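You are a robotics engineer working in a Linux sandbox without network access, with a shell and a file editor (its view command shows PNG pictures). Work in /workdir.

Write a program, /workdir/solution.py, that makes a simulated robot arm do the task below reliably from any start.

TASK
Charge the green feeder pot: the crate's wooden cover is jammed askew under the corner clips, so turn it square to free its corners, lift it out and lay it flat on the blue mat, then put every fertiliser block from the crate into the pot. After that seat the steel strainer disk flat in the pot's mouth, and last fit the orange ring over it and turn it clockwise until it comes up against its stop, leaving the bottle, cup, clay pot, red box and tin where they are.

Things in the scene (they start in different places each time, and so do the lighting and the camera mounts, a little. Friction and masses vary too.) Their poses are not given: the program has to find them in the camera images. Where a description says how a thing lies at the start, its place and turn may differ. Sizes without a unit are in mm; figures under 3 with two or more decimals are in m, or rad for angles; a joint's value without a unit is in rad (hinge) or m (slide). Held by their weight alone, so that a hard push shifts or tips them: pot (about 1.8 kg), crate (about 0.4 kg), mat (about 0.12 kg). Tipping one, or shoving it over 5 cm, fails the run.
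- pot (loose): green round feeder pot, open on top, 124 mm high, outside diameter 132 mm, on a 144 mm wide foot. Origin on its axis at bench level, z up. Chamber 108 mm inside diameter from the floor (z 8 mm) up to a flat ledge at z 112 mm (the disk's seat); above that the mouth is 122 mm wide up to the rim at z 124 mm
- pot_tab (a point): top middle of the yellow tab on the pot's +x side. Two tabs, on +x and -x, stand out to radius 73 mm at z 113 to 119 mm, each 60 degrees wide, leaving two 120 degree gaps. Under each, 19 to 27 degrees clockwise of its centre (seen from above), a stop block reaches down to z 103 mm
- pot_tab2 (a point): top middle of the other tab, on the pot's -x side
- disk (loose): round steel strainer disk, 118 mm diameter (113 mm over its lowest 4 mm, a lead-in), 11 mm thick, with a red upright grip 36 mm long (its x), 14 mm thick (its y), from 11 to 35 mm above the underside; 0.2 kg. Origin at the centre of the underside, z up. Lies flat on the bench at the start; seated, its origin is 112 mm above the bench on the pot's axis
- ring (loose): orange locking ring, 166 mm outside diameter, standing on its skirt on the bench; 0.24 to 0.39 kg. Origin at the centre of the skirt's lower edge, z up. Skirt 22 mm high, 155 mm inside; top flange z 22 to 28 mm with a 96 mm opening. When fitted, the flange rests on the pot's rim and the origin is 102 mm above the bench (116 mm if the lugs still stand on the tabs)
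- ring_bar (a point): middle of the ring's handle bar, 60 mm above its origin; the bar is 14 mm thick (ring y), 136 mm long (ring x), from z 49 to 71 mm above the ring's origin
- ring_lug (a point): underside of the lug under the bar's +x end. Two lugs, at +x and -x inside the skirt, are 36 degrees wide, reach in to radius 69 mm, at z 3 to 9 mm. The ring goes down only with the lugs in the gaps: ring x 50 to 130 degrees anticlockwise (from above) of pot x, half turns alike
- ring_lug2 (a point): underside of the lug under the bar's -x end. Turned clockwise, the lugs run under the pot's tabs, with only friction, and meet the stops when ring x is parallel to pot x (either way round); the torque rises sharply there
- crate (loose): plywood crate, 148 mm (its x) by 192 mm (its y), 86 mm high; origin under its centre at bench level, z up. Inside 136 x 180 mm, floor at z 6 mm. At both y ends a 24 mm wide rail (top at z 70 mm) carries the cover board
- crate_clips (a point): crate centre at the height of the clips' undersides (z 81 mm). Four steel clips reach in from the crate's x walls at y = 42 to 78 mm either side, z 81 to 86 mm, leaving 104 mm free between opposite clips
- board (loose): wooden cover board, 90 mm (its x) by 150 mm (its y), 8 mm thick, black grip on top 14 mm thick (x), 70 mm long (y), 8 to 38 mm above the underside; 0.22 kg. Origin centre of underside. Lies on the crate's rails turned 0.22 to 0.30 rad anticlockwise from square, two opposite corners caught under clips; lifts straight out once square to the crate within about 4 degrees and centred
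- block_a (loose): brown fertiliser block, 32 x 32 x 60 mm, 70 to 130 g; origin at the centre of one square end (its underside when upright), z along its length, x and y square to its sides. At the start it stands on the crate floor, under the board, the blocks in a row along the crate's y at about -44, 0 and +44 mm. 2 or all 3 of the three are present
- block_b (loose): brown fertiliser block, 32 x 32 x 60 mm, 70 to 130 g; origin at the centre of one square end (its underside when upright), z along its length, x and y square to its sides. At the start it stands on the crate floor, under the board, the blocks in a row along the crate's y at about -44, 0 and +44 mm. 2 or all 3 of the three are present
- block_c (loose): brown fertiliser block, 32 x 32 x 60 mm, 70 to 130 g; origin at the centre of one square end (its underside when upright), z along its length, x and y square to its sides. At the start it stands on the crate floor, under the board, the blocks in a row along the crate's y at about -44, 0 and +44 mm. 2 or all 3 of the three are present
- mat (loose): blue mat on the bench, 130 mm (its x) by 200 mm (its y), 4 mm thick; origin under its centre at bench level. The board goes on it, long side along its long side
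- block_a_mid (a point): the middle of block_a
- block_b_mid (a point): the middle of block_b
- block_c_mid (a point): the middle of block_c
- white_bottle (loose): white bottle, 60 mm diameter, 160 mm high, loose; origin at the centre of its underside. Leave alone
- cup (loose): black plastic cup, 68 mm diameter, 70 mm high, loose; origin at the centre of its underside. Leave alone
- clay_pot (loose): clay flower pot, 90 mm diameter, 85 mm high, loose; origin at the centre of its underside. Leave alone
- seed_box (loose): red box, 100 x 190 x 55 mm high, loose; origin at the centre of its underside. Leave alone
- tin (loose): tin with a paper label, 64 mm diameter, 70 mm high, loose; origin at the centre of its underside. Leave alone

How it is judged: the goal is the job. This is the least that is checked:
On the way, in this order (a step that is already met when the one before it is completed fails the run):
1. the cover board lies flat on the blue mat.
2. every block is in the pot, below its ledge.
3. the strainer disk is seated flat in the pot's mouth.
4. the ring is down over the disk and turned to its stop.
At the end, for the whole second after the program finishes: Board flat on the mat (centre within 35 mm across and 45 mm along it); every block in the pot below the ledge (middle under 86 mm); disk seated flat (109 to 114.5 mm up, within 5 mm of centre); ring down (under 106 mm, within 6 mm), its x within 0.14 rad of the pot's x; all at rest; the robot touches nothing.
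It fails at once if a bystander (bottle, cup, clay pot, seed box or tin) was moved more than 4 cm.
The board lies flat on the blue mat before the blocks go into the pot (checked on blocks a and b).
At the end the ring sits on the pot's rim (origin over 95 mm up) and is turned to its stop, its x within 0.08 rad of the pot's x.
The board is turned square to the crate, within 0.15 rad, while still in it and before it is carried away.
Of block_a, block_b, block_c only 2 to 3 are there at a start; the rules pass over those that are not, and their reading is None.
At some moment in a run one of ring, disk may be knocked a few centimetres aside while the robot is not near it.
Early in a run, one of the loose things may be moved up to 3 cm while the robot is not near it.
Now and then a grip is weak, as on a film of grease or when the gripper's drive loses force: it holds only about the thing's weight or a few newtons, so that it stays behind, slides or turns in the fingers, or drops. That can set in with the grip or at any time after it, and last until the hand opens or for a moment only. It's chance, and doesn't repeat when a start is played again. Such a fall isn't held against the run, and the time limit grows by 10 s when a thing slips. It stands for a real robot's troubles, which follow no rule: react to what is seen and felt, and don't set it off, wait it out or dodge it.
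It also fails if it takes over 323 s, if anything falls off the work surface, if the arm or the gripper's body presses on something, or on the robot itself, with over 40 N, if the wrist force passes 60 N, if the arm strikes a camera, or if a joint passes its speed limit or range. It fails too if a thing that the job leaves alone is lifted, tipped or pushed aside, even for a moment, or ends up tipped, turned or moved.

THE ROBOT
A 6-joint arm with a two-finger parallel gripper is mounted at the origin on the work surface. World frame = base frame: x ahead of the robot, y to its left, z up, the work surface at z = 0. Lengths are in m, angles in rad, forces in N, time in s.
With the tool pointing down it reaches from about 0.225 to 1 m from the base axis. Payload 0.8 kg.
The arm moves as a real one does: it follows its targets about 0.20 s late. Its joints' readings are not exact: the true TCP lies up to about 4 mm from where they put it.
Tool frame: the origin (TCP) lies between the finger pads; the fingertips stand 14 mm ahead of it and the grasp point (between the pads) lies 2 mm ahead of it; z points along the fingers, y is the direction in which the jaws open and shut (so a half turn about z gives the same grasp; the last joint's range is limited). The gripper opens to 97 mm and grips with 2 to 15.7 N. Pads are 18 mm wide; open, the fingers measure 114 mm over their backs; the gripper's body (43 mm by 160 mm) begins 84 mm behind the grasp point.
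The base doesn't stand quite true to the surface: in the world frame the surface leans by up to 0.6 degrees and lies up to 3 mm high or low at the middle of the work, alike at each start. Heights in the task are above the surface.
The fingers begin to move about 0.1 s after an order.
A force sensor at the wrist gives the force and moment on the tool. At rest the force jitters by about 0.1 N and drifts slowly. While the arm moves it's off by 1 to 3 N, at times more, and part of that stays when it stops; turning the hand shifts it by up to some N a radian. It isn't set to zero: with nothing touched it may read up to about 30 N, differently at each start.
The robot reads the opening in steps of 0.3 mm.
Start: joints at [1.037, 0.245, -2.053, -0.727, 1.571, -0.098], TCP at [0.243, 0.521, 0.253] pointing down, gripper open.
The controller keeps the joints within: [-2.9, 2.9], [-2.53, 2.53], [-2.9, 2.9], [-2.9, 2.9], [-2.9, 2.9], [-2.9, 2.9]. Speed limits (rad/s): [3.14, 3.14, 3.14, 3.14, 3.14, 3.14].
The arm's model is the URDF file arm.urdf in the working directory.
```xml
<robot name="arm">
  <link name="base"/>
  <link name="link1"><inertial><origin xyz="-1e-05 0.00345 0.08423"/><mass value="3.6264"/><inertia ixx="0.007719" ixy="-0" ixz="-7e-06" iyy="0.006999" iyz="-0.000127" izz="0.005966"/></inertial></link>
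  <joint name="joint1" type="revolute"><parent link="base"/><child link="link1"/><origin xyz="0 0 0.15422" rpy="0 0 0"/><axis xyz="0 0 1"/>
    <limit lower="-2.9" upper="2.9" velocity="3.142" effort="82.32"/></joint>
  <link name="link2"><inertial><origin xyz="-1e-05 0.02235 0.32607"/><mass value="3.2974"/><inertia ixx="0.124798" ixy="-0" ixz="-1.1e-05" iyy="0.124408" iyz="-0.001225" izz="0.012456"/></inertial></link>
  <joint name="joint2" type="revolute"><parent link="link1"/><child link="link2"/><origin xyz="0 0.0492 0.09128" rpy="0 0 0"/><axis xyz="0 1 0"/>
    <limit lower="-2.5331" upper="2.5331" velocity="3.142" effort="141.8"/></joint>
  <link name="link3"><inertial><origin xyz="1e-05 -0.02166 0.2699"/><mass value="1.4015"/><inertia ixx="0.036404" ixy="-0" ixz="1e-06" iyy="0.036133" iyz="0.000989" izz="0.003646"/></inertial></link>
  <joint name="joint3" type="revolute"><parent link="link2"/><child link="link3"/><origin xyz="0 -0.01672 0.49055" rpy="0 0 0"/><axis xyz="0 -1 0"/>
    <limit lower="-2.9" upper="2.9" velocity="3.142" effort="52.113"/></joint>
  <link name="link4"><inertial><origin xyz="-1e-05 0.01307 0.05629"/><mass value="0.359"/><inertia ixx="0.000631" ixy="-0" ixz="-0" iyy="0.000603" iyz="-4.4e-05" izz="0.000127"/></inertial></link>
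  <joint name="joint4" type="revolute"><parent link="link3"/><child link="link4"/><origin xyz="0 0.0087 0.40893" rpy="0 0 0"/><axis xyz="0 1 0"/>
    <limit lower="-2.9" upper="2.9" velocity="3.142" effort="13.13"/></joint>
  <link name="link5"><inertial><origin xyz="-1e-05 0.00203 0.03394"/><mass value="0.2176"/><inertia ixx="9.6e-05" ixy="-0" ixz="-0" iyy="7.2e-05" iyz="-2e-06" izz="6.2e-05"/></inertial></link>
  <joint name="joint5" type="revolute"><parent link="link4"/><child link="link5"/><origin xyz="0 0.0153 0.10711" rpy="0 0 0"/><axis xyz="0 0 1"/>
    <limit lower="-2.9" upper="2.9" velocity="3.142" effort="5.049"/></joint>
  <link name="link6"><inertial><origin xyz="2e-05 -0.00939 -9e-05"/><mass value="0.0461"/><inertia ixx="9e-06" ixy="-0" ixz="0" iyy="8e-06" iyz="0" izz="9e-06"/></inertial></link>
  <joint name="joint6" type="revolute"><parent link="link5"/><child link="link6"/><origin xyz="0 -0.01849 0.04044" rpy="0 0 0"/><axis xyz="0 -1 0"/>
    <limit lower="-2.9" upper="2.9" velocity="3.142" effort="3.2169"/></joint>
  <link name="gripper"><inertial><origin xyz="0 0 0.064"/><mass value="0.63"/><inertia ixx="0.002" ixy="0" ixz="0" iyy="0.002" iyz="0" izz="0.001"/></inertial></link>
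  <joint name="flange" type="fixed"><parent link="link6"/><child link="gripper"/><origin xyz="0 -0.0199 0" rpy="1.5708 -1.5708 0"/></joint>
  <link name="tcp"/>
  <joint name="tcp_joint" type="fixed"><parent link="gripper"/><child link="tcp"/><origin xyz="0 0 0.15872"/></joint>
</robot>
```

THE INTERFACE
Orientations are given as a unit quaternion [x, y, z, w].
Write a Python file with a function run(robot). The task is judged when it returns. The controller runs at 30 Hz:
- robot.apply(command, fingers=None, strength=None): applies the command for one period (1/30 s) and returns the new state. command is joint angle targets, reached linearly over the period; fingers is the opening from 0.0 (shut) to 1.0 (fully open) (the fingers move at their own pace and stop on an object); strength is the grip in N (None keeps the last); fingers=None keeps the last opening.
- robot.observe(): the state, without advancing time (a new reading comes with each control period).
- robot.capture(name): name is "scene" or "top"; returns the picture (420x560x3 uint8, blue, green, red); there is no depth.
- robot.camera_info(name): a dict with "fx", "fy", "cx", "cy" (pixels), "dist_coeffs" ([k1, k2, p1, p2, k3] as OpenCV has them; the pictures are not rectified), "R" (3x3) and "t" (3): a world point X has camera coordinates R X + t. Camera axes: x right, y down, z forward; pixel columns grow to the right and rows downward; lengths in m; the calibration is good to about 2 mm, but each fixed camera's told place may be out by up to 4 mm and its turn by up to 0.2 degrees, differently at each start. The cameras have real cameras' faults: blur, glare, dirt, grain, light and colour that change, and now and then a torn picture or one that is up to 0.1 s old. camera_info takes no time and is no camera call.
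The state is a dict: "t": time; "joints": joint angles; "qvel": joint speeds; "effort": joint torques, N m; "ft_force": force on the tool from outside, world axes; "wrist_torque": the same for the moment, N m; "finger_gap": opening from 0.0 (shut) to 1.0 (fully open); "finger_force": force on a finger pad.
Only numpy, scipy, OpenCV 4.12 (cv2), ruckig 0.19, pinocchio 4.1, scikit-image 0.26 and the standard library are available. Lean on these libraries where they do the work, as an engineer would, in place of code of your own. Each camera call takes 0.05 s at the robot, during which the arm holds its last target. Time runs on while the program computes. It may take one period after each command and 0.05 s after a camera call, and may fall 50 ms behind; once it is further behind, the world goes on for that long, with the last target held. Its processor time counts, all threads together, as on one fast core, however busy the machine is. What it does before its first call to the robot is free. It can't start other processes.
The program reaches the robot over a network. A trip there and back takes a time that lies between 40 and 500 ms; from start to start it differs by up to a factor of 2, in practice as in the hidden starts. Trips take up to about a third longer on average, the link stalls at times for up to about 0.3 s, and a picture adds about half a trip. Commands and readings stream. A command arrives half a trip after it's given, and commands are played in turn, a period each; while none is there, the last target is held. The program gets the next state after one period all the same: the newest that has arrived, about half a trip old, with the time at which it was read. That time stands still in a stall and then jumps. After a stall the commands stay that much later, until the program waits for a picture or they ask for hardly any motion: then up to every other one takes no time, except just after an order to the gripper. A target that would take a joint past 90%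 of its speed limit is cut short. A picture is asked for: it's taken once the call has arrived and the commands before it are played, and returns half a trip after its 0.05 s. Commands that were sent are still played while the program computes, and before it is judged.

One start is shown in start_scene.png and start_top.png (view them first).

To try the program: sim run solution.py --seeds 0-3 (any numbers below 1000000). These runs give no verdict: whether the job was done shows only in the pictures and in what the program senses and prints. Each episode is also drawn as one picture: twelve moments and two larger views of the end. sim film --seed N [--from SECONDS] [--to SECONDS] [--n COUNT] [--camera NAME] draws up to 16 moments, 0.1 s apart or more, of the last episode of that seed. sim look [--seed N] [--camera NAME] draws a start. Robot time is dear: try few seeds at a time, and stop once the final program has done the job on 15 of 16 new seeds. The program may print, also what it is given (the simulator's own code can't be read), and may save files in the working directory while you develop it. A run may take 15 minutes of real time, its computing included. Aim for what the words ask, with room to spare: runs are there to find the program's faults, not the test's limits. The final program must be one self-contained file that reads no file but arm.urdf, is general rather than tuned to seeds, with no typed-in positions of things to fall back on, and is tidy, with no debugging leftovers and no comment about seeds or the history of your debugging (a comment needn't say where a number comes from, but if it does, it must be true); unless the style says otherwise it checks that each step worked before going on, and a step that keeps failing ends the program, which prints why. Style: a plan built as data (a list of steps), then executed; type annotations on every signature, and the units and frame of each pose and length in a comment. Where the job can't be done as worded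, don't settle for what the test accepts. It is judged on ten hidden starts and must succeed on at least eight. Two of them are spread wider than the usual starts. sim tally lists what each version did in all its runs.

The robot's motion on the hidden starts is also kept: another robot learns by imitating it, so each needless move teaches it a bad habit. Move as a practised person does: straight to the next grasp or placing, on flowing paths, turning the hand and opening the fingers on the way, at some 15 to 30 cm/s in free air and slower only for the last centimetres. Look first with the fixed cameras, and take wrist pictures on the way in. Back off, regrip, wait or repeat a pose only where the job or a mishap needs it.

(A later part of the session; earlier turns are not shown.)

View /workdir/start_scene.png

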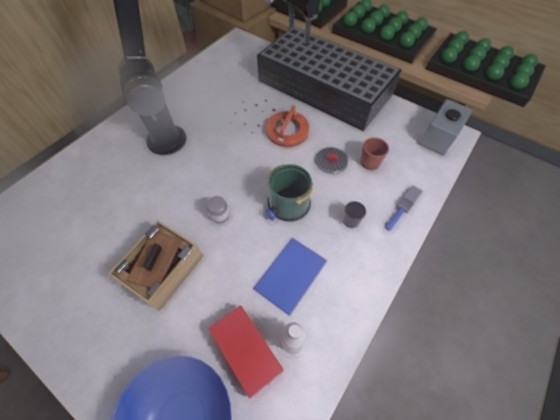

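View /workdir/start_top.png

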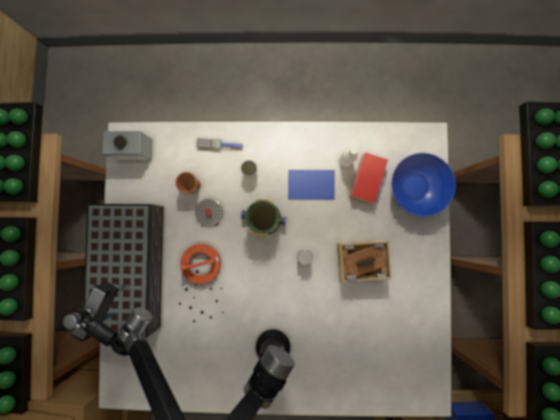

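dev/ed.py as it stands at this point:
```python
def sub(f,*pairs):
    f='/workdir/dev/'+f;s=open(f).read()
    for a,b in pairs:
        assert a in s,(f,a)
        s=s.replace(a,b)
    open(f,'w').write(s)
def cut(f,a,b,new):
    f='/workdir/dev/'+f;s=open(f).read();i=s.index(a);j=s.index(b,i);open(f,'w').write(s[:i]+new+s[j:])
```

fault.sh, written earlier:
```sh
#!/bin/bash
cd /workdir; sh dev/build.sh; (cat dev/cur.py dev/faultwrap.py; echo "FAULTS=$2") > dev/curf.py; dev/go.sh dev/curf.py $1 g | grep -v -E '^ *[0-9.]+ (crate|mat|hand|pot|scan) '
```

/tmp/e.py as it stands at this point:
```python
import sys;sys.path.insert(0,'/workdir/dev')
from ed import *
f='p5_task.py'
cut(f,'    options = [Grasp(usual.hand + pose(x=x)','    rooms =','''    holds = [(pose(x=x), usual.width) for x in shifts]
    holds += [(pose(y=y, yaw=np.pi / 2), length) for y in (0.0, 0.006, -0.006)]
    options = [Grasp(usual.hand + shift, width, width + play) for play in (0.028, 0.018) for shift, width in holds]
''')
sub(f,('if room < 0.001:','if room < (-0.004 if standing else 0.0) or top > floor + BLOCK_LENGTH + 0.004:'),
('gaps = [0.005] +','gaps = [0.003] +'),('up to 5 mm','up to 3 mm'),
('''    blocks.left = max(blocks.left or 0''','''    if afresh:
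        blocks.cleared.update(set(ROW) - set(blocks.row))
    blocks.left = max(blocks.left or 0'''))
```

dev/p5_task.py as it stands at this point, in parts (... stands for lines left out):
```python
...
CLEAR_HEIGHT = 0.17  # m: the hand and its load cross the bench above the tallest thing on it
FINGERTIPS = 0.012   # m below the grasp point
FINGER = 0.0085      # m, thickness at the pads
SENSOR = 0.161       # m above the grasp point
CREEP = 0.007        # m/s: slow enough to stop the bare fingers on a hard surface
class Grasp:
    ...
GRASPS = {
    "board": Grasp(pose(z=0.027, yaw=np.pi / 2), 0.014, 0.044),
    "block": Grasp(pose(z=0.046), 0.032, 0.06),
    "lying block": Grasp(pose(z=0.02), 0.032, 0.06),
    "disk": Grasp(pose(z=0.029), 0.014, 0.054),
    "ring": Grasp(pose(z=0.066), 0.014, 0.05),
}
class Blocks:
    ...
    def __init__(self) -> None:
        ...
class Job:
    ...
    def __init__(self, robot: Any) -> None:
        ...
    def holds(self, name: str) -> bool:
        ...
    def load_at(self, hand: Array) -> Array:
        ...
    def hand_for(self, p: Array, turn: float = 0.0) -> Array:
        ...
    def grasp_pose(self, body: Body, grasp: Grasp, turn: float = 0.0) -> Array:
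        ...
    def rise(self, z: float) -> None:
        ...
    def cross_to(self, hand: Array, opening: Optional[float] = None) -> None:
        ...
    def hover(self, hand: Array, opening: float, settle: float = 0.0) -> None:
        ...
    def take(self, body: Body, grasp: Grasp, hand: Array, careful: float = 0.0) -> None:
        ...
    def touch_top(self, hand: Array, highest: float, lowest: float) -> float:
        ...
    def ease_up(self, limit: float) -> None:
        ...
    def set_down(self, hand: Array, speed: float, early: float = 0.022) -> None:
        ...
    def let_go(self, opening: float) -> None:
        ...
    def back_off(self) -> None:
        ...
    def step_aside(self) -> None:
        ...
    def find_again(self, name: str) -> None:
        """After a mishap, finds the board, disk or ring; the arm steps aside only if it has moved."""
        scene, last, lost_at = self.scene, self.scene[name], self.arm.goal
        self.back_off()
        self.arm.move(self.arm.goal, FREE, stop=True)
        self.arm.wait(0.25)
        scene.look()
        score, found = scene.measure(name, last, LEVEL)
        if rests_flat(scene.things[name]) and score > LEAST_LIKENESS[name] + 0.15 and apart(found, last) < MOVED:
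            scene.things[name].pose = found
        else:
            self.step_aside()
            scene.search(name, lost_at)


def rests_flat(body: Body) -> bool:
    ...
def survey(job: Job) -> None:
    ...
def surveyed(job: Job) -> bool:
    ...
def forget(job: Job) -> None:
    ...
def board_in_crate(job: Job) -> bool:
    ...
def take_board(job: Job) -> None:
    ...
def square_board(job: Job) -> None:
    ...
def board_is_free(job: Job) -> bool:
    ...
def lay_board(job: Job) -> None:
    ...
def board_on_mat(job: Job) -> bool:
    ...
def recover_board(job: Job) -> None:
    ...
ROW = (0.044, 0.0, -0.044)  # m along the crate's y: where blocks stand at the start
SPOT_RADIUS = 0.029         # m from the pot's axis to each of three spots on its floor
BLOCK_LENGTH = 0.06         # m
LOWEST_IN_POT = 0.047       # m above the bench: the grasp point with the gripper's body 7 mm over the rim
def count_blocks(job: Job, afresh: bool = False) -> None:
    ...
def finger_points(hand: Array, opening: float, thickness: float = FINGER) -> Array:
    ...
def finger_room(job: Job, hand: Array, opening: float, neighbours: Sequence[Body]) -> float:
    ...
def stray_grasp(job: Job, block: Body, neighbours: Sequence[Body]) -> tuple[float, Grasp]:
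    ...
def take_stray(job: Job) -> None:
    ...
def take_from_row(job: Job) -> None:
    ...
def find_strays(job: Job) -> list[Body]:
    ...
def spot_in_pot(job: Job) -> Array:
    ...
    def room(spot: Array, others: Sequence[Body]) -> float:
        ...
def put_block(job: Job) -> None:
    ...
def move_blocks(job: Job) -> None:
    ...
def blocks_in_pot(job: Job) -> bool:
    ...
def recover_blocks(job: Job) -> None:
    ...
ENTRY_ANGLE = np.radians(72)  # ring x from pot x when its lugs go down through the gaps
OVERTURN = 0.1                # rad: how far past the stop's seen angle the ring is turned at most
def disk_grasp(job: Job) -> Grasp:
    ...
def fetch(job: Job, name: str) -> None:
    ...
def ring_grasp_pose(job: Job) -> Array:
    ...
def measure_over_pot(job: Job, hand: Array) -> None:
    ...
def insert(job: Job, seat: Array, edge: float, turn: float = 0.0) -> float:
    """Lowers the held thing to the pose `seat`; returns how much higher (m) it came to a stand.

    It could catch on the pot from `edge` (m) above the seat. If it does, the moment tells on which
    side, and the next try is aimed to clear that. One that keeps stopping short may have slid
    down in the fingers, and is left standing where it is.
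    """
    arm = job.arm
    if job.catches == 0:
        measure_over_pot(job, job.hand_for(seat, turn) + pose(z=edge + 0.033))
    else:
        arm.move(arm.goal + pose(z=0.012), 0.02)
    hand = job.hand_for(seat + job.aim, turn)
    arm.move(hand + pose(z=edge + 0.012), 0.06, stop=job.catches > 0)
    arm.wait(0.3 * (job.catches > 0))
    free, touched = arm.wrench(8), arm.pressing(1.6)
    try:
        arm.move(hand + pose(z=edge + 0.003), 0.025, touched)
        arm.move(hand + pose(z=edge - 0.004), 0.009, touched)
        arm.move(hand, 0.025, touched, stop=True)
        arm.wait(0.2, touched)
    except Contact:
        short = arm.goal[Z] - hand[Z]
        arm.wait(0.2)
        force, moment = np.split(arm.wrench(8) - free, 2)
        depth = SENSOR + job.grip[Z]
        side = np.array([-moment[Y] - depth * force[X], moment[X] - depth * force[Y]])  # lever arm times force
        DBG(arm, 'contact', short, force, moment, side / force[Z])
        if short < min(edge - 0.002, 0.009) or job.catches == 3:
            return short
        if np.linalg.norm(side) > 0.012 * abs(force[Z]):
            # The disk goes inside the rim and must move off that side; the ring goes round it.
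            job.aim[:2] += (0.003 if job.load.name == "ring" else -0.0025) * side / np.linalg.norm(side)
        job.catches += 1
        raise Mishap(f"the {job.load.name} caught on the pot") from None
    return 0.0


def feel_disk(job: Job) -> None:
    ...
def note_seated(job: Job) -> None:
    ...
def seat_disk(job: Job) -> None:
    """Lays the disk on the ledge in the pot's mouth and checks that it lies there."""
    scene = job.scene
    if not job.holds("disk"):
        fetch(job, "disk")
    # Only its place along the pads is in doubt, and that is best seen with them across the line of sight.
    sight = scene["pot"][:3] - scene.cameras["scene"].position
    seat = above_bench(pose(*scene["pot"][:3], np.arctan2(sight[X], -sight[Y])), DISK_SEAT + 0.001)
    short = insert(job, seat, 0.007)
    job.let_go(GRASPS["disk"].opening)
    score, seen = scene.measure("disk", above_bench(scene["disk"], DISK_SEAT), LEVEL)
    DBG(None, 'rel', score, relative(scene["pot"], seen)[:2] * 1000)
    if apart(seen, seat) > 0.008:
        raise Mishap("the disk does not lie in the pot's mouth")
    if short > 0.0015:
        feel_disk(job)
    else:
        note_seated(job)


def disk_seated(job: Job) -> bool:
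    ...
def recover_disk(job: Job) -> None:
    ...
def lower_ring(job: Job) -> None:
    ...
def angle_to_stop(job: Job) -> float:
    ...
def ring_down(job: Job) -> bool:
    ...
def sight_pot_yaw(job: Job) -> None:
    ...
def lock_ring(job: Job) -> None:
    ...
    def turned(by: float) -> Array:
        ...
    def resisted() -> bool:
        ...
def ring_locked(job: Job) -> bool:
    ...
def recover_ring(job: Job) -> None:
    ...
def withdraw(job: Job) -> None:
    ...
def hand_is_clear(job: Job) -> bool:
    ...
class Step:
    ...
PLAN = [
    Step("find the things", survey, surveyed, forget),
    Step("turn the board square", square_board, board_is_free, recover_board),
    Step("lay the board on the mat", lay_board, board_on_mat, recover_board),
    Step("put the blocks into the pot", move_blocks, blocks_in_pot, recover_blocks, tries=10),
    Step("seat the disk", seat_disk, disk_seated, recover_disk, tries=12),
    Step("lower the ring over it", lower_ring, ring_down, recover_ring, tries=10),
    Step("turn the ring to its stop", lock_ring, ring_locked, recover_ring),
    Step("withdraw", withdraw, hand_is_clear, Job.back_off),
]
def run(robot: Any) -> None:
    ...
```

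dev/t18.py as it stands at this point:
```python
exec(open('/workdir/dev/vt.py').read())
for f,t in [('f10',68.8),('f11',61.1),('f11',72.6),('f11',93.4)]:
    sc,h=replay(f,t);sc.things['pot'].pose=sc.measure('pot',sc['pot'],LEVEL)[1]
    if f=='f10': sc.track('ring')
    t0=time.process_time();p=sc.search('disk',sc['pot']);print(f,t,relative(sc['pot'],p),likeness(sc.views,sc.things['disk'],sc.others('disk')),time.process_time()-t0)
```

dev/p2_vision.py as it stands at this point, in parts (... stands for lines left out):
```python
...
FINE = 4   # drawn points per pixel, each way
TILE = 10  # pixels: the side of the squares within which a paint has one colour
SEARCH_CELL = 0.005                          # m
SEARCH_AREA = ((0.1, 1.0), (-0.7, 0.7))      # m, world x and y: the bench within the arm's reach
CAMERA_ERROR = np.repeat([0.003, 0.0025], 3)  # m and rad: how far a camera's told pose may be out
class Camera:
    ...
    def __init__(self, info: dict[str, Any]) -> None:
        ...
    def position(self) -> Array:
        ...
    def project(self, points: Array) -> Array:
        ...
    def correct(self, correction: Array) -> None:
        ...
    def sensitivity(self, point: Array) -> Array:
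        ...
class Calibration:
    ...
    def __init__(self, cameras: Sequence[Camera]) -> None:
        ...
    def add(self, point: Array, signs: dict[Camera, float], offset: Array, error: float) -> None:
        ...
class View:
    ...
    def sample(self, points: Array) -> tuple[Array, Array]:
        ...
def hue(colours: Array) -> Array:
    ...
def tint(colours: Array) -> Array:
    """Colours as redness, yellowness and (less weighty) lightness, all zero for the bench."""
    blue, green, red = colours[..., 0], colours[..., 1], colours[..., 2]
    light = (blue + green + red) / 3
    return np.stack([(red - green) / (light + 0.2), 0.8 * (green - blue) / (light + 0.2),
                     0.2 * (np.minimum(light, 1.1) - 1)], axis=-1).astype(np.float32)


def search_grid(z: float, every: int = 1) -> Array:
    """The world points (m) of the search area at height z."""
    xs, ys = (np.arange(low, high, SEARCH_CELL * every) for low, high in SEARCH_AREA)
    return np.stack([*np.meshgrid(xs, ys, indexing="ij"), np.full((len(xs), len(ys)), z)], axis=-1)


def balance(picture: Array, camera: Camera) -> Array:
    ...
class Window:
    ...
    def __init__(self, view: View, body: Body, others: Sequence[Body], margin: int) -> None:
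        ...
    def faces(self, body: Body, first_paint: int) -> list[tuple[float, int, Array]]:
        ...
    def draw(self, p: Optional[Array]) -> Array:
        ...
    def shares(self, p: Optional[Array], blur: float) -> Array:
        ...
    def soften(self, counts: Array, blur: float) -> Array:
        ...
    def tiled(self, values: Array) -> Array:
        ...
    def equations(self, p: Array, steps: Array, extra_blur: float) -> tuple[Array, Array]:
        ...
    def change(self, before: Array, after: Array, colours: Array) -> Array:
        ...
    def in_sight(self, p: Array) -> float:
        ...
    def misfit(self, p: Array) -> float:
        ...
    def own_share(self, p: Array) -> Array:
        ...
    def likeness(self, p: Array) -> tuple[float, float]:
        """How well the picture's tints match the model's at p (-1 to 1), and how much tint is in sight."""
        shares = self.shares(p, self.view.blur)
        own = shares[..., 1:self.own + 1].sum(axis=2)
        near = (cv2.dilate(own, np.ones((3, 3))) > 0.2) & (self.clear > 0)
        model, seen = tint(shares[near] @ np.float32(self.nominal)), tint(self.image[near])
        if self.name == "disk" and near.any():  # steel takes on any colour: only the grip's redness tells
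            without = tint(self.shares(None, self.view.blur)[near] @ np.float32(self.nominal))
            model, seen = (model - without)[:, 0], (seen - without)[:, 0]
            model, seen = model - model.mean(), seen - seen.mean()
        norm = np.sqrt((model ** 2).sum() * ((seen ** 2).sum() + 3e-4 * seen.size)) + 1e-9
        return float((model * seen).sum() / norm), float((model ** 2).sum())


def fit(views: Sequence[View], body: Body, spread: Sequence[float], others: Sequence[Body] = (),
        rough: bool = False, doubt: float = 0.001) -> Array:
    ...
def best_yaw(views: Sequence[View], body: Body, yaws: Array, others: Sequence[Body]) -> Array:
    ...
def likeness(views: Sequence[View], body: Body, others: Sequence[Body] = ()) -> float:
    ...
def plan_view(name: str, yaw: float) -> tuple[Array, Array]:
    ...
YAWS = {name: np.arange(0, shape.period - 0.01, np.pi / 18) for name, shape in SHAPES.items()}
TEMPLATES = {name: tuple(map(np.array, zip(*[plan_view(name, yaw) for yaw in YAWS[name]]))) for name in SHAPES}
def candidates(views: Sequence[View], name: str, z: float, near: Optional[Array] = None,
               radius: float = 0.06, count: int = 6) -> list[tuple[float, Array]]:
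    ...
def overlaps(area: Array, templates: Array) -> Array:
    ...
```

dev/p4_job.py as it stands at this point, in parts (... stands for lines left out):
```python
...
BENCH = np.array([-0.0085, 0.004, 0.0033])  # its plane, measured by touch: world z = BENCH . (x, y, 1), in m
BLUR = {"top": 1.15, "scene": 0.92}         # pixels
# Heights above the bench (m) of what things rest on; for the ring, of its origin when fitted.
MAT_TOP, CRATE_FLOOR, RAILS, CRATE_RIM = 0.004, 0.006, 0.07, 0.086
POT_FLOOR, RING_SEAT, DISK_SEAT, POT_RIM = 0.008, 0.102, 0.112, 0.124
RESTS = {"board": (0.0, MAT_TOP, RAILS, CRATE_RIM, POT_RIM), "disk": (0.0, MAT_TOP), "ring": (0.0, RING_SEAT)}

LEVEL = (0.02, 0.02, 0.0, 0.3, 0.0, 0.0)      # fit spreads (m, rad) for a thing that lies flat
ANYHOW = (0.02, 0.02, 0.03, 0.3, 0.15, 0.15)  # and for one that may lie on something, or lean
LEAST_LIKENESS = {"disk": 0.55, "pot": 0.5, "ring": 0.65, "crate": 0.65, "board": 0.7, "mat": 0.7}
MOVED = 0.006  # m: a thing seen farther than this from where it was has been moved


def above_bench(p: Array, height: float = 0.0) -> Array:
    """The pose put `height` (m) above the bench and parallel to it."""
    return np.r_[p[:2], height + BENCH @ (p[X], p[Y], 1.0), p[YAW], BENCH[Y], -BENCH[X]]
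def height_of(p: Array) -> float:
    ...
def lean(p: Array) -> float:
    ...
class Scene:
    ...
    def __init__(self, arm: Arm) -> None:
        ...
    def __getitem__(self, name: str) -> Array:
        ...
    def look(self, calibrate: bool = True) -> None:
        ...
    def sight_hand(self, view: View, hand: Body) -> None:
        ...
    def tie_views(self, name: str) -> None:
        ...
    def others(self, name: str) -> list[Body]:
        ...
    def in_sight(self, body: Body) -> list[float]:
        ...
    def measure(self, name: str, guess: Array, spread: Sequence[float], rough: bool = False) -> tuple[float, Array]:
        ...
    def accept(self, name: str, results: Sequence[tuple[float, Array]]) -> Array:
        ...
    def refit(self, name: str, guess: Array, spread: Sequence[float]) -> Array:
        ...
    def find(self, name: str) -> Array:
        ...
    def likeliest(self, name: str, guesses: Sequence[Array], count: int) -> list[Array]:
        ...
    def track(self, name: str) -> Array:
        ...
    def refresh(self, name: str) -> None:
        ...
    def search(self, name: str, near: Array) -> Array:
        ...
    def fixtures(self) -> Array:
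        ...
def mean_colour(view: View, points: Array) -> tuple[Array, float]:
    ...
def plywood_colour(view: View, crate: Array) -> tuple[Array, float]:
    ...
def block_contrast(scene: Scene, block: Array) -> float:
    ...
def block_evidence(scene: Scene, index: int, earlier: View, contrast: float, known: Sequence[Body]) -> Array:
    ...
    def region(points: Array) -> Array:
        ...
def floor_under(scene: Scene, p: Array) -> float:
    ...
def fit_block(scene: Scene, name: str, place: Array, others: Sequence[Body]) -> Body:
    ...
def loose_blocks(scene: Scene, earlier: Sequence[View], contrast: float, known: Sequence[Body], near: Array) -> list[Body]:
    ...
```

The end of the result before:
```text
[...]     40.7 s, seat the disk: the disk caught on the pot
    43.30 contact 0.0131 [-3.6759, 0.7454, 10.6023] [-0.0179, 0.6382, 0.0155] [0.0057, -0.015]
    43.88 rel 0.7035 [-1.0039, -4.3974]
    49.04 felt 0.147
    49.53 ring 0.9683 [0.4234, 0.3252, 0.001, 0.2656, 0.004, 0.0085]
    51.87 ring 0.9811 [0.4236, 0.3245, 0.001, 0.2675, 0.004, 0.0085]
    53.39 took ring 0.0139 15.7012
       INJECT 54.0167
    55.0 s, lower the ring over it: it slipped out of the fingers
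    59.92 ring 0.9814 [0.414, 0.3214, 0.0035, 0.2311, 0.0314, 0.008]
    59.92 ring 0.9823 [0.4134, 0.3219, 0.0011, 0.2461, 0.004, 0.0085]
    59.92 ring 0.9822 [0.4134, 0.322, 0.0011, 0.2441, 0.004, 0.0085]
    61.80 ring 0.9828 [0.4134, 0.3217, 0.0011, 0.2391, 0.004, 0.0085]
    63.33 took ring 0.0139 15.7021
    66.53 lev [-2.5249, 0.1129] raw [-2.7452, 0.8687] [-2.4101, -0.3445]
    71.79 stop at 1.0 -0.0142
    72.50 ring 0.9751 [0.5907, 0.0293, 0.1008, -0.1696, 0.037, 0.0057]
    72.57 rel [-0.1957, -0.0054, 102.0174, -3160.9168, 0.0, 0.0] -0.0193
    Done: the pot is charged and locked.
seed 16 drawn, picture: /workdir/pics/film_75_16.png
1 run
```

```bash
cd /workdir; cat > /tmp/e.py <<'E'
import sys;sys.path.insert(0,'/workdir/dev')
from ed import *
f='p5_task.py'
sub(f,('apart(seen, seat) > 0.008','apart(seen, seat) > 0.012'),
('if short < min(edge - 0.002, 0.009) or job.catches == 3:','if not min(edge - 0.002, 0.009) < short < edge + 0.007 or job.catches == 3:'),
('''One that keeps stopping short may have slid
    down in the fingers, and is left standing where it is.''','''One that stops at another height, or keeps
    stopping, may have slid down in the fingers, and is left standing where it is.'''))
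E
python /tmp/e.py; dev/fault.sh 17 "[('board',1,88),('block',1,68),('ring',1,95)]"
```

```text
seed 17: ran (40.21 s, 1.57 s of it while the program computed)
  peaks (forces smoothed over 0.04 s; joint_speed as a share of its limit): {'wrist_N': 8.71, 'joint_speed': 0.26}
  printed:
    0.72 board 0.9638 [0.4303, -0.2936, 0.0685, 0.603, 0.004, 0.0085]
    0.93 ring 0.945 [0.5044, 0.3612, 0.0004, 2.7278, 0.004, 0.0085]
    1.07 disk 0.775 [0.5966, 0.1886, -0.001, 2.7989, 0.004, 0.0085]
    5.54 board 0.9603 [0.4313, -0.2956, 0.0685, 0.6039, 0.004, 0.0085]
    7.23 took board 0.0139 15.6989
       INJECT 10.1667
    11.2 s, lay the board on the mat: it slipped out of the fingers
    16.03 board 0.8682 [0.4288, -0.2981, 0.0681, 0.3385, 0.0049, 0.0086]
    17.71 took board 0.0006 0.0
    17.7 s, turn the board square: the fingers missed the board
    21.25 board 0.8776 [0.4111, -0.2764, 0.0681, 0.3883, 0.0049, 0.0086]
    22.99 took board 0.0006 0.0
    23.0 s, turn the board square: the fingers missed the board
    26.61 board 0.8677 [0.4196, -0.2751, 0.0682, 0.214, 0.0049, 0.0086]
    28.30 took board 0.0006 0.0
    28.3 s, turn the board square: the fingers missed the board
    31.91 board 0.8703 [0.4101, -0.2709, 0.0682, 0.1707, 0.0049, 0.0086]
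    33.57 took board 0.0006 0.0
    33.6 s, turn the board square: the fingers missed the board
    37.08 board 0.8651 [0.4289, -0.2681, 0.0683, 0.0374, 0.0049, 0.0086]
    38.76 took board 0.0006 0.0
    38.8 s, turn the board square: the fingers missed the board
    Stopped: could not turn the board square: the fingers missed the board.
seed 17 drawn, picture: /workdir/pics/film_76_17.png
1 run
```

```bash
cd /workdir; cat > dev/t31.py <<'E'
exec(open('/workdir/dev/vt.py').read())
def grip(sc,p):
    o=[]
    for v in sc.views:
        g,gs=mean_colour(v,placed(patch(.003,.026)+(0,0,.03),p));b,bs=mean_colour(v,placed(np.vstack([patch(.006,.05)+(x,0,.008) for x in(-.032,.032)]),p))
        w=Window(v,Body('board',p),sc.others('board'),3);sh=w.shares(p,v.blur);own=sh[...,1:w.own+1].sum(2);near=(own>.9)&(w.clear>0)
        m=(sh[near]@np.float32(w.nominal)).mean(1);s=w.image[near].mean(1)
        o+=[round(float(np.corrcoef(m,s)[0,1]),2),round(float(g.mean()/(b.mean()+1e-6)),2),round(gs,1)]
    return o
for f in('g17','g13','g14','g15','g16','f9','f10','f11','f12'):
    sc,h=replay(f,200);p0=sc['board'].copy()
    for st,vs,h in sc.hist[:7]:
        sc.views=vs;r=[]
        for g in(p0,above_bench(sc['mat'],.004)):
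            s,p=sc.measure('board',g,LEVEL,True);r.append((round(s,2),grip(sc,p)))
        print(f,round(st['t'],1),*r)
E
python dev/t31.py 2>/dev/null
```

```text
g17 0.5 (0.96, [0.88, 0.61, 1.0, 0.8, 0.72, 1.0]) (-0.19, [0.03, 1.0, 1.0, -0.13, 1.01, 1.0])
g17 5.4 (0.96, [0.94, 0.55, 0.3, 0.77, 0.68, 0.7]) (-0.18, [-0.07, 1.0, 1.0, -0.14, 1.02, 1.0])
g17 7.2 (0.96, [0.91, 0.55, 0.2, 0.72, 0.58, 0.1]) (-0.17, [0.06, 1.0, 1.0, -0.16, 1.02, 1.0])
g17 13.4 (0.86, [-0.08, 1.07, 1.0, 0.19, 0.94, 1.0]) (0.47, [0.15, 0.99, 0.3, -0.11, 1.14, 1.0])
g17 15.9 (0.87, [-0.56, 1.62, 0.6, -0.02, 1.04, 0.5]) (0.41, [0.06, 1.04, 1.0, -0.12, 1.13, 1.0])
g17 17.7 (0.88, [-0.33, 1.59, 0.3, -0.29, 1.44, 0.1]) (0.4, [0.06, 1.03, 1.0, -0.11, 1.12, 1.0])
g17 19.6 (0.87, [-0.37, 1.44, 0.9, 0.08, 1.04, 0.7]) (0.35, [0.07, 1.04, 1.0, -0.11, 1.1, 1.0])
g13 0.5 (0.97, [0.9, 0.66, 1.0, 0.9, 0.59, 1.0]) (-0.14, [0.11, 0.99, 1.0, -0.22, 1.09, 1.0])
g13 5.8 (0.97, [0.95, 0.64, 0.7, 0.7, 0.61, 0.1]) (-0.17, [0.05, 1.0, 1.0, -0.21, 1.08, 1.0])
g13 7.5 (0.96, [0.93, 0.62, 0.4, 0.7, 0.5, 0.1]) (-0.15, [0.03, 1.0, 1.0, -0.21, 1.08, 1.0])
g13 12.3 (0.95, [0.63, 0.64, 1.0, 0.86, 0.46, 1.0]) (-0.16, [0.02, 1.0, 1.0, -0.19, 1.08, 1.0])
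g13 15.1 (0.95, [0.83, 0.63, 1.0, 0.89, 0.43, 1.0]) (-0.18, [-0.12, 1.02, 1.0, -0.2, 1.08, 1.0])
g13 19.3 (0.95, [0.64, 0.73, 0.7, 0.43, 0.47, 0.1]) (-0.18, [-0.0, 1.0, 1.0, -0.21, 1.08, 1.0])
g13 27.4 (0.95, [0.84, 0.6, 0.6, 0.76, 0.47, 0.1]) (-0.16, [0.12, 0.99, 1.0, -0.22, 1.07, 1.0])
g14 0.5 (0.97, [0.7, 0.67, 1.0, 0.87, 0.6, 1.0]) (-0.23, [-0.1, 1.01, 1.0, -0.02, 1.0, 1.0])
g14 5.6 (0.97, [0.57, 0.59, 0.5, 0.86, 0.54, 0.6]) (-0.23, [-0.08, 1.01, 1.0, 0.08, 0.99, 1.0])
g14 7.3 (0.96, [0.65, 0.55, 0.3, 0.81, 0.49, 0.3]) (-0.27, [0.08, 0.99, 1.0, -0.02, 1.01, 1.0])
g14 12.1 (0.86, [0.23, 0.88, 1.0, 0.26, 0.7, 1.0]) (0.95, [0.18, 0.0, 0.0, 0.82, 0.63, 0.7])
g14 15.8 (0.86, [-0.63, 0.0, 0.0, 0.2, 0.7, 0.6]) (0.95, [0.75, 0.74, 1.0, 0.76, 0.63, 1.0])
g14 20.3 (0.86, [0.16, 0.91, 1.0, 0.36, 0.65, 1.0]) (0.95, [0.67, 0.73, 1.0, 0.75, 0.64, 1.0])
g14 24.6 (0.88, [0.23, 0.85, 0.3, 0.09, 0.0, 0.0]) (0.96, [0.67, 0.74, 1.0, 0.76, 0.64, 1.0])
g15 0.4 (0.98, [0.83, 0.69, 1.0, 0.94, 0.63, 1.0]) (-0.17, [0.05, 1.0, 1.0, 0.12, 1.0, 1.0])
g15 5.0 (0.98, [0.74, 0.72, 0.3, 0.95, 0.6, 0.9]) (-0.16, [0.06, 1.0, 1.0, 0.15, 0.99, 1.0])
g15 6.9 (0.97, [0.19, 0.81, 0.0, 0.91, 0.62, 0.1]) (-0.16, [0.02, 1.0, 1.0, 0.14, 0.99, 1.0])
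g15 11.7 (0.89, [0.26, 0.74, 1.0, 0.07, 1.0, 1.0]) (0.96, [0.16, 0.0, 0.0, 0.93, 0.57, 0.9])
g15 15.3 (0.87, [-0.47, 1.44, 0.2, 0.63, 0.56, 0.8]) (0.97, [0.89, 0.6, 1.0, 0.94, 0.57, 1.0])
g15 20.0 (0.9, [0.22, 0.79, 1.0, 0.15, 0.92, 1.0]) (0.97, [0.9, 0.59, 1.0, 0.93, 0.56, 1.0])
g15 30.3 (0.88, [-0.49, 1.36, 0.1, 0.42, 0.63, 0.3]) (0.97, [0.89, 0.6, 1.0, 0.93, 0.57, 1.0])
g16 0.4 (0.98, [0.74, 0.69, 1.0, 0.82, 0.63, 1.0]) (-0.24, [0.09, 0.99, 1.0, 0.22, 0.97, 1.0])
g16 4.9 (0.98, [0.66, 0.65, 0.3, 0.77, 0.63, 0.4]) (-0.2, [-0.01, 1.0, 1.0, 0.13, 0.98, 1.0])
g16 6.5 (0.97, [0.25, 0.79, 0.2, 0.72, 0.64, 0.1]) (-0.28, [0.01, 1.01, 1.0, 0.21, 0.97, 1.0])
g16 11.2 (0.83, [0.04, 0.83, 0.3, -0.28, 1.49, 1.0]) (0.45, [-0.17, 1.03, 0.1, 0.59, 0.75, 0.9])
g16 14.8 (0.84, [-0.14, 1.14, 0.1, -0.24, 1.4, 0.6]) (0.62, [0.48, 0.73, 1.0, 0.45, 0.74, 1.0])
g16 19.1 (0.86, [0.37, 0.66, 1.0, -0.22, 1.3, 1.0]) (0.63, [0.49, 0.72, 1.0, 0.46, 0.73, 1.0])
g16 23.0 (0.86, [0.49, 0.0, 0.0, -0.22, 1.26, 0.1]) (0.63, [0.5, 0.72, 1.0, 0.47, 0.72, 1.0])
f9 0.4 (0.96, [0.86, 0.74, 1.0, 0.91, 0.56, 1.0]) (-0.21, [0.09, 0.99, 1.0, 0.01, 1.0, 1.0])
f9 5.7 (0.96, [0.91, 0.76, 0.6, 0.89, 0.51, 0.4]) (-0.2, [0.3, 0.97, 1.0, 0.01, 1.0, 1.0])
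f9 7.3 (0.96, [0.93, 0.67, 0.3, 0.79, 0.48, 0.2]) (-0.19, [0.15, 0.99, 1.0, 0.01, 1.0, 1.0])
f9 12.1 (0.84, [0.3, 0.79, 1.0, -0.28, 1.32, 1.0]) (0.96, [0.76, 0.63, 0.1, 0.62, 0.68, 0.4])
f9 15.8 (0.83, [0.28, 0.0, 0.0, -0.58, 1.4, 0.7]) (0.95, [0.9, 0.62, 1.0, 0.69, 0.68, 1.0])
f9 19.4 (0.84, [0.25, 0.83, 1.0, -0.27, 1.28, 1.0]) (0.95, [0.7, 0.6, 1.0, 0.59, 0.64, 1.0])
f9 22.8 (0.82, [0.25, 0.0, 0.0, -0.57, 1.39, 0.7]) (0.95, [0.91, 0.6, 1.0, 0.69, 0.68, 1.0])
f10 0.4 (0.97, [0.89, 0.61, 1.0, 0.77, 0.69, 1.0]) (-0.31, [-0.32, 1.01, 1.0, -0.16, 1.0, 1.0])
f10 5.5 (0.97, [0.94, 0.57, 0.6, 0.77, 0.65, 0.5]) (-0.31, [-0.31, 1.02, 1.0, -0.13, 1.0, 1.0])
f10 7.2 (0.97, [0.92, 0.57, 0.3, 0.67, 0.55, 0.2]) (-0.31, [-0.31, 1.01, 1.0, -0.13, 1.0, 1.0])
f10 11.1 (0.97, [0.83, 0.6, 0.4, 0.75, 0.62, 0.8]) (-0.31, [-0.29, 1.01, 1.0, -0.16, 1.0, 1.0])
f10 12.5 (0.97, [0.87, 0.6, 0.6, 0.75, 0.58, 0.4]) (-0.31, [-0.28, 1.01, 1.0, -0.14, 1.01, 1.0])
f10 14.2 (0.97, [0.9, 0.56, 0.4, 0.71, 0.51, 0.1]) (-0.31, [-0.3, 1.01, 1.0, -0.14, 1.0, 1.0])
f10 18.6 (0.89, [0.04, 0.96, 1.0, 0.01, 0.99, 1.0]) (0.96, [0.04, 0.0, 0.0, 0.59, 0.6, 0.6])
f11 0.4 (0.9, [0.39, 0.88, 1.0, 0.65, 0.62, 1.0]) (-0.34, [-0.07, 1.01, 1.0, -0.08, 1.01, 1.0])
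f11 5.4 (0.95, [0.65, 0.79, 0.6, 0.55, 0.48, 0.1]) (-0.28, [-0.18, 1.01, 1.0, 0.03, 1.0, 1.0])
f11 7.1 (0.95, [0.35, 0.88, 0.3, 0.4, 0.37, 0.1]) (-0.26, [0.02, 1.0, 1.0, 0.09, 0.99, 1.0])
f11 12.6 (0.79, [0.38, 0.9, 1.0, -0.03, 1.06, 1.0]) (0.95, [0.23, 0.0, 0.0, 0.77, 0.44, 0.7])
f11 17.1 (0.79, [0.39, 0.93, 0.8, 0.14, 0.95, 0.7]) (0.96, [0.74, 0.72, 1.0, 0.66, 0.58, 1.0])
f11 21.5 (0.77, [0.25, 0.95, 1.0, 0.19, 0.92, 1.0]) (0.95, [0.6, 0.77, 1.0, 0.56, 0.64, 1.0])
f11 25.2 (0.82, [0.32, 0.0, 0.0, 0.1, 0.0, 0.0]) (0.95, [0.75, 0.76, 1.0, 0.64, 0.59, 1.0])
f12 0.4 (0.98, [0.79, 0.66, 1.0, 0.89, 0.58, 1.0]) (-0.21, [-0.12, 1.01, 1.0, 0.03, 1.0, 1.0])
f12 5.7 (0.98, [0.75, 0.65, 0.6, 0.81, 0.58, 0.3]) (-0.21, [-0.07, 1.0, 1.0, 0.03, 1.0, 1.0])
f12 7.4 (0.98, [0.57, 0.72, 0.3, 0.68, 0.55, 0.3]) (-0.16, [-0.11, 1.01, 1.0, 0.02, 1.0, 1.0])
f12 12.7 (0.87, [0.38, 0.64, 1.0, -0.4, 1.51, 1.0]) (0.97, [0.28, 0.0, 0.0, 0.93, 0.63, 0.7])
f12 16.9 (0.86, [-0.23, 0.0, 0.0, -0.67, 1.61, 0.7]) (0.96, [0.91, 0.56, 1.0, 0.9, 0.66, 1.0])
f12 21.3 (0.87, [0.4, 0.61, 1.0, -0.39, 1.41, 1.0]) (0.96, [0.91, 0.54, 1.0, 0.91, 0.65, 1.0])
f12 25.3 (0.89, [0.3, 0.55, 0.1, 0.13, 1.13, 0.1]) (0.96, [0.91, 0.55, 1.0, 0.9, 0.66, 1.0])
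```

```bash
cd /workdir; cat > /tmp/e.py <<'E'
import sys;sys.path.insert(0,'/workdir/dev')
from ed import *
cut('p2_vision.py','        norm = np.sqrt((model ** 2)','\n\ndef fit','''        score = agreement(model, seen)
        inner = (own > 0.9) & near
        if self.name == "board" and inner.any():  # the open crate has the same tints, but no black grip
            drawn, light = (shares[inner] @ np.float32(self.nominal)).mean(axis=1), self.image[inner].mean(axis=1)
            score *= min(1.0, 0.6 + 0.7 * agreement(drawn - drawn.mean(), light - light.mean()))
        return score, float((model ** 2).sum())
''')
sub('p2_vision.py',('def search_grid(','''def agreement(model: Array, seen: Array) -> float:
    """How well seen values follow a model's, from -1 to 1; faint ones count for little."""
    return float((model * seen).sum() / (np.sqrt((model ** 2).sum() * ((seen ** 2).sum() + 3e-4 * seen.size)) + 1e-9))


def search_grid('''))
sub('p5_task.py',('if rests_flat(scene.things[name]) and score > LEAST_LIKENESS[name] + 0.15 and apart(found, last) < MOVED:','if rests_flat(scene.things[name]) and score > LEAST_LIKENESS[name] + 0.12 and apart(found, last) < MOVED:'))
sub('p4_job.py',('"board": 0.7','"board": 0.68'))
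E
python /tmp/e.py; python dev/t31.py 2>/dev/null | sed 's/, \[[^]]*\]//g' | awk '{printf "%s | ",$0} NR%7==0{print ""}'; dev/fault.sh 17 "[('board',1,88),('block',1,68),('ring',1,95)]"
```

```text
g17 0.5 (0.96) (-0.1) | g17 5.4 (0.96) (-0.09) | g17 7.2 (0.96) (-0.09) | g17 13.4 (0.58) (0.26) | g17 15.9 (0.42) (0.23) | g17 17.7 (0.35) (0.22) | g17 19.6 (0.5) (0.2) | 
g13 0.5 (0.97) (-0.07) | g13 5.8 (0.97) (-0.08) | g13 7.5 (0.96) (-0.08) | g13 12.3 (0.95) (-0.08) | g13 15.1 (0.95) (-0.08) | g13 19.3 (0.87) (-0.09) | g13 27.4 (0.95) (-0.08) | 
g14 0.5 (0.97) (-0.13) | g14 5.6 (0.96) (-0.15) | g14 7.3 (0.96) (-0.17) | g14 12.1 (0.67) (0.86) | g14 15.8 (0.5) (0.95) | g14 20.3 (0.69) (0.95) | g14 24.6 (0.61) (0.96) | 
g15 0.4 (0.98) (-0.11) | g15 5.0 (0.98) (-0.11) | g15 6.9 (0.91) (-0.1) | g15 11.7 (0.62) (0.86) | g15 15.3 (0.7) (0.97) | g15 20.0 (0.65) (0.97) | g15 30.3 (0.64) (0.97) | 
g16 0.4 (0.98) (-0.17) | g16 4.9 (0.98) (-0.13) | g16 6.5 (0.9) (-0.19) | g16 11.2 (0.39) (0.39) | g16 14.8 (0.38) (0.57) | g16 19.1 (0.52) (0.58) | g16 23.0 (0.54) (0.58) | 
f9 0.4 (0.96) (-0.13) | f9 5.7 (0.96) (-0.13) | f9 7.3 (0.96) (-0.12) | f9 12.1 (0.44) (0.96) | f9 15.8 (0.28) (0.95) | f9 19.4 (0.45) (0.95) | f9 22.8 (0.28) (0.95) | 
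f10 0.4 (0.97) (-0.16) | f10 5.5 (0.97) (-0.16) | f10 7.2 (0.97) (-0.16) | f10 11.1 (0.97) (-0.16) | f10 12.5 (0.97) (-0.16) | f10 14.2 (0.97) (-0.16) | f10 18.6 (0.54) (0.84) | 
f11 0.4 (0.87) (-0.19) | f11 5.4 (0.94) (-0.16) | f11 7.1 (0.82) (-0.17) | f11 12.6 (0.52) (0.87) | f11 17.1 (0.59) (0.96) | f11 21.5 (0.57) (0.94) | f11 25.2 (0.59) (0.95) | 
f12 0.4 (0.98) (-0.12) | f12 5.7 (0.98) (-0.12) | f12 7.4 (0.97) (-0.09) | f12 12.7 (0.45) (0.89) | f12 16.9 (0.19) (0.96) | f12 21.3 (0.45) (0.96) | f12 25.3 (0.64) (0.96) | 
seed 17: ran (104.64 s, 6.59 s of it while the program computed)
  peaks (forces smoothed over 0.04 s; joint_speed as a share of its limit): {'wrist_N': 36.41, 'joint_speed': 0.63}
  printed:
    0.73 board 0.9638 [0.4303, -0.2936, 0.0685, 0.603, 0.004, 0.0085]
    0.95 ring 0.945 [0.5044, 0.3612, 0.0004, 2.7278, 0.004, 0.0085]
    1.10 disk 0.775 [0.5966, 0.1886, -0.001, 2.7989, 0.004, 0.0085]
    5.55 board 0.9607 [0.4315, -0.2956, 0.0685, 0.6068, 0.004, 0.0085]
    7.23 took board 0.0139 15.6994
       INJECT 10.1667
    11.2 s, lay the board on the mat: it slipped out of the fingers
    17.27 board 0.8079 [0.7045, -0.2128, 0.011, 3.0536, 0.0945, 0.0274]
    28.26 took board 0.0139 15.6212
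    31.08 board 0.8316 [0.6787, -0.1777, 0.0008, 3.0979, 0.004, 0.0085]
    31.14 hues [0.3914, 0.4053, 0.3864]
    34.89 took block 0.0321 15.6996
       INJECT 37.35
    38.5 s, put the blocks into the pot: it slipped out of the fingers
    41.82 hues [-0.0323, 0.4068, 0.4046]
    42.74 cand block 0.7095 [0.5679, 0.0267, 0.0066, -0.0679] 0.5631 9.8543
    42.74 cand block 0.6057 [0.5681, 0.0256, 0.0065, -0.1038] 0.573 11.0369
    42.80 cand block 0.543 [0.5447, 0.1656, -0.0007, -0.2697] 0.1857 -72.9569
    42.80 cand block 0.4224 [0.5687, 0.0263, 0.0064, -0.0866] 0.5742 11.1926
    42.88 cand lying block 0.7359 [0.5673, 0.0311, 0.0066, 2.0717] 0.6394 26.5988
    42.88 cand lying block 0.4765 [0.5569, 0.1904, -0.0005, 2.6912] 0.1496 -130.9656
    42.94 cand lying block 0.446 [0.5684, 0.066, 0.0068, 1.6508] 0.2233 -64.244
    47.58 took block 0.0327 15.2751
    55.76 hues [-0.0226, -0.0315, 0.4622]
    59.84 took block 0.033 15.0553
    68.31 hues [-0.0165, -0.0122, -0.0499]
    68.57 disk 0.8671 [0.5392, 0.1948, -0.001, 2.7778, 0.004, 0.0085]
    71.11 disk 0.5558 [0.5386, 0.1953, -0.0005, 2.7712, 0.004, 0.0085]
    72.80 took disk 0.0139 15.679
    75.57 lev [4.0394, -0.1127] raw [5.0977, -3.0613] [3.3812, 0.3867]
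    78.57 rel 0.6457 [2.2752, -1.9596]
    78.57 ring 0.9539 [0.5025, 0.3615, 0.0004, 2.7067, 0.004, 0.0085]
    81.08 ring 0.9507 [0.5023, 0.3616, 0.0005, 2.7341, 0.004, 0.0085]
    82.79 took ring 0.0139 15.5505
    86.10 lev [0.7526, -0.3786] raw [0.814, -1.1402] [0.8149, -0.2244]
       INJECT 86.6833
    87.31 contact 0.0316 [0.1431, -0.1395, 2.5565] [0.0065, 0.0112, -0.0012] [-0.0171, 0.015]
    88.0 s, lower the ring over it: the ring did not go all the way down
    94.47 ring 0.92 [0.5487, 0.0348, 0.1034, 1.0862, 0.0371, -0.0182]
    94.47 ring 0.921 [0.5478, 0.0352, 0.1008, 1.1003, 0.004, 0.0085]
    94.72 ring 0.9214 [0.5477, 0.0352, 0.1008, 1.1059, 0.004, 0.0085]
    97.16 ring 0.9277 [0.548, 0.0351, 0.1008, 1.1029, 0.004, 0.0085]
    98.83 took ring 0.0139 15.6363
    101.27 stop at 1.0 0.0149
    102.08 ring 0.9361 [0.5487, 0.0347, 0.1007, -0.1101, 0.0155, 0.0124]
    102.12 rel [1.106, 1.0294, 102.0047, -3117.4301, -0.0, 0.0] 0.0242
    Done: the pot is charged and locked.
seed 17 drawn, picture: /workdir/pics/film_77_17.png
1 run
```

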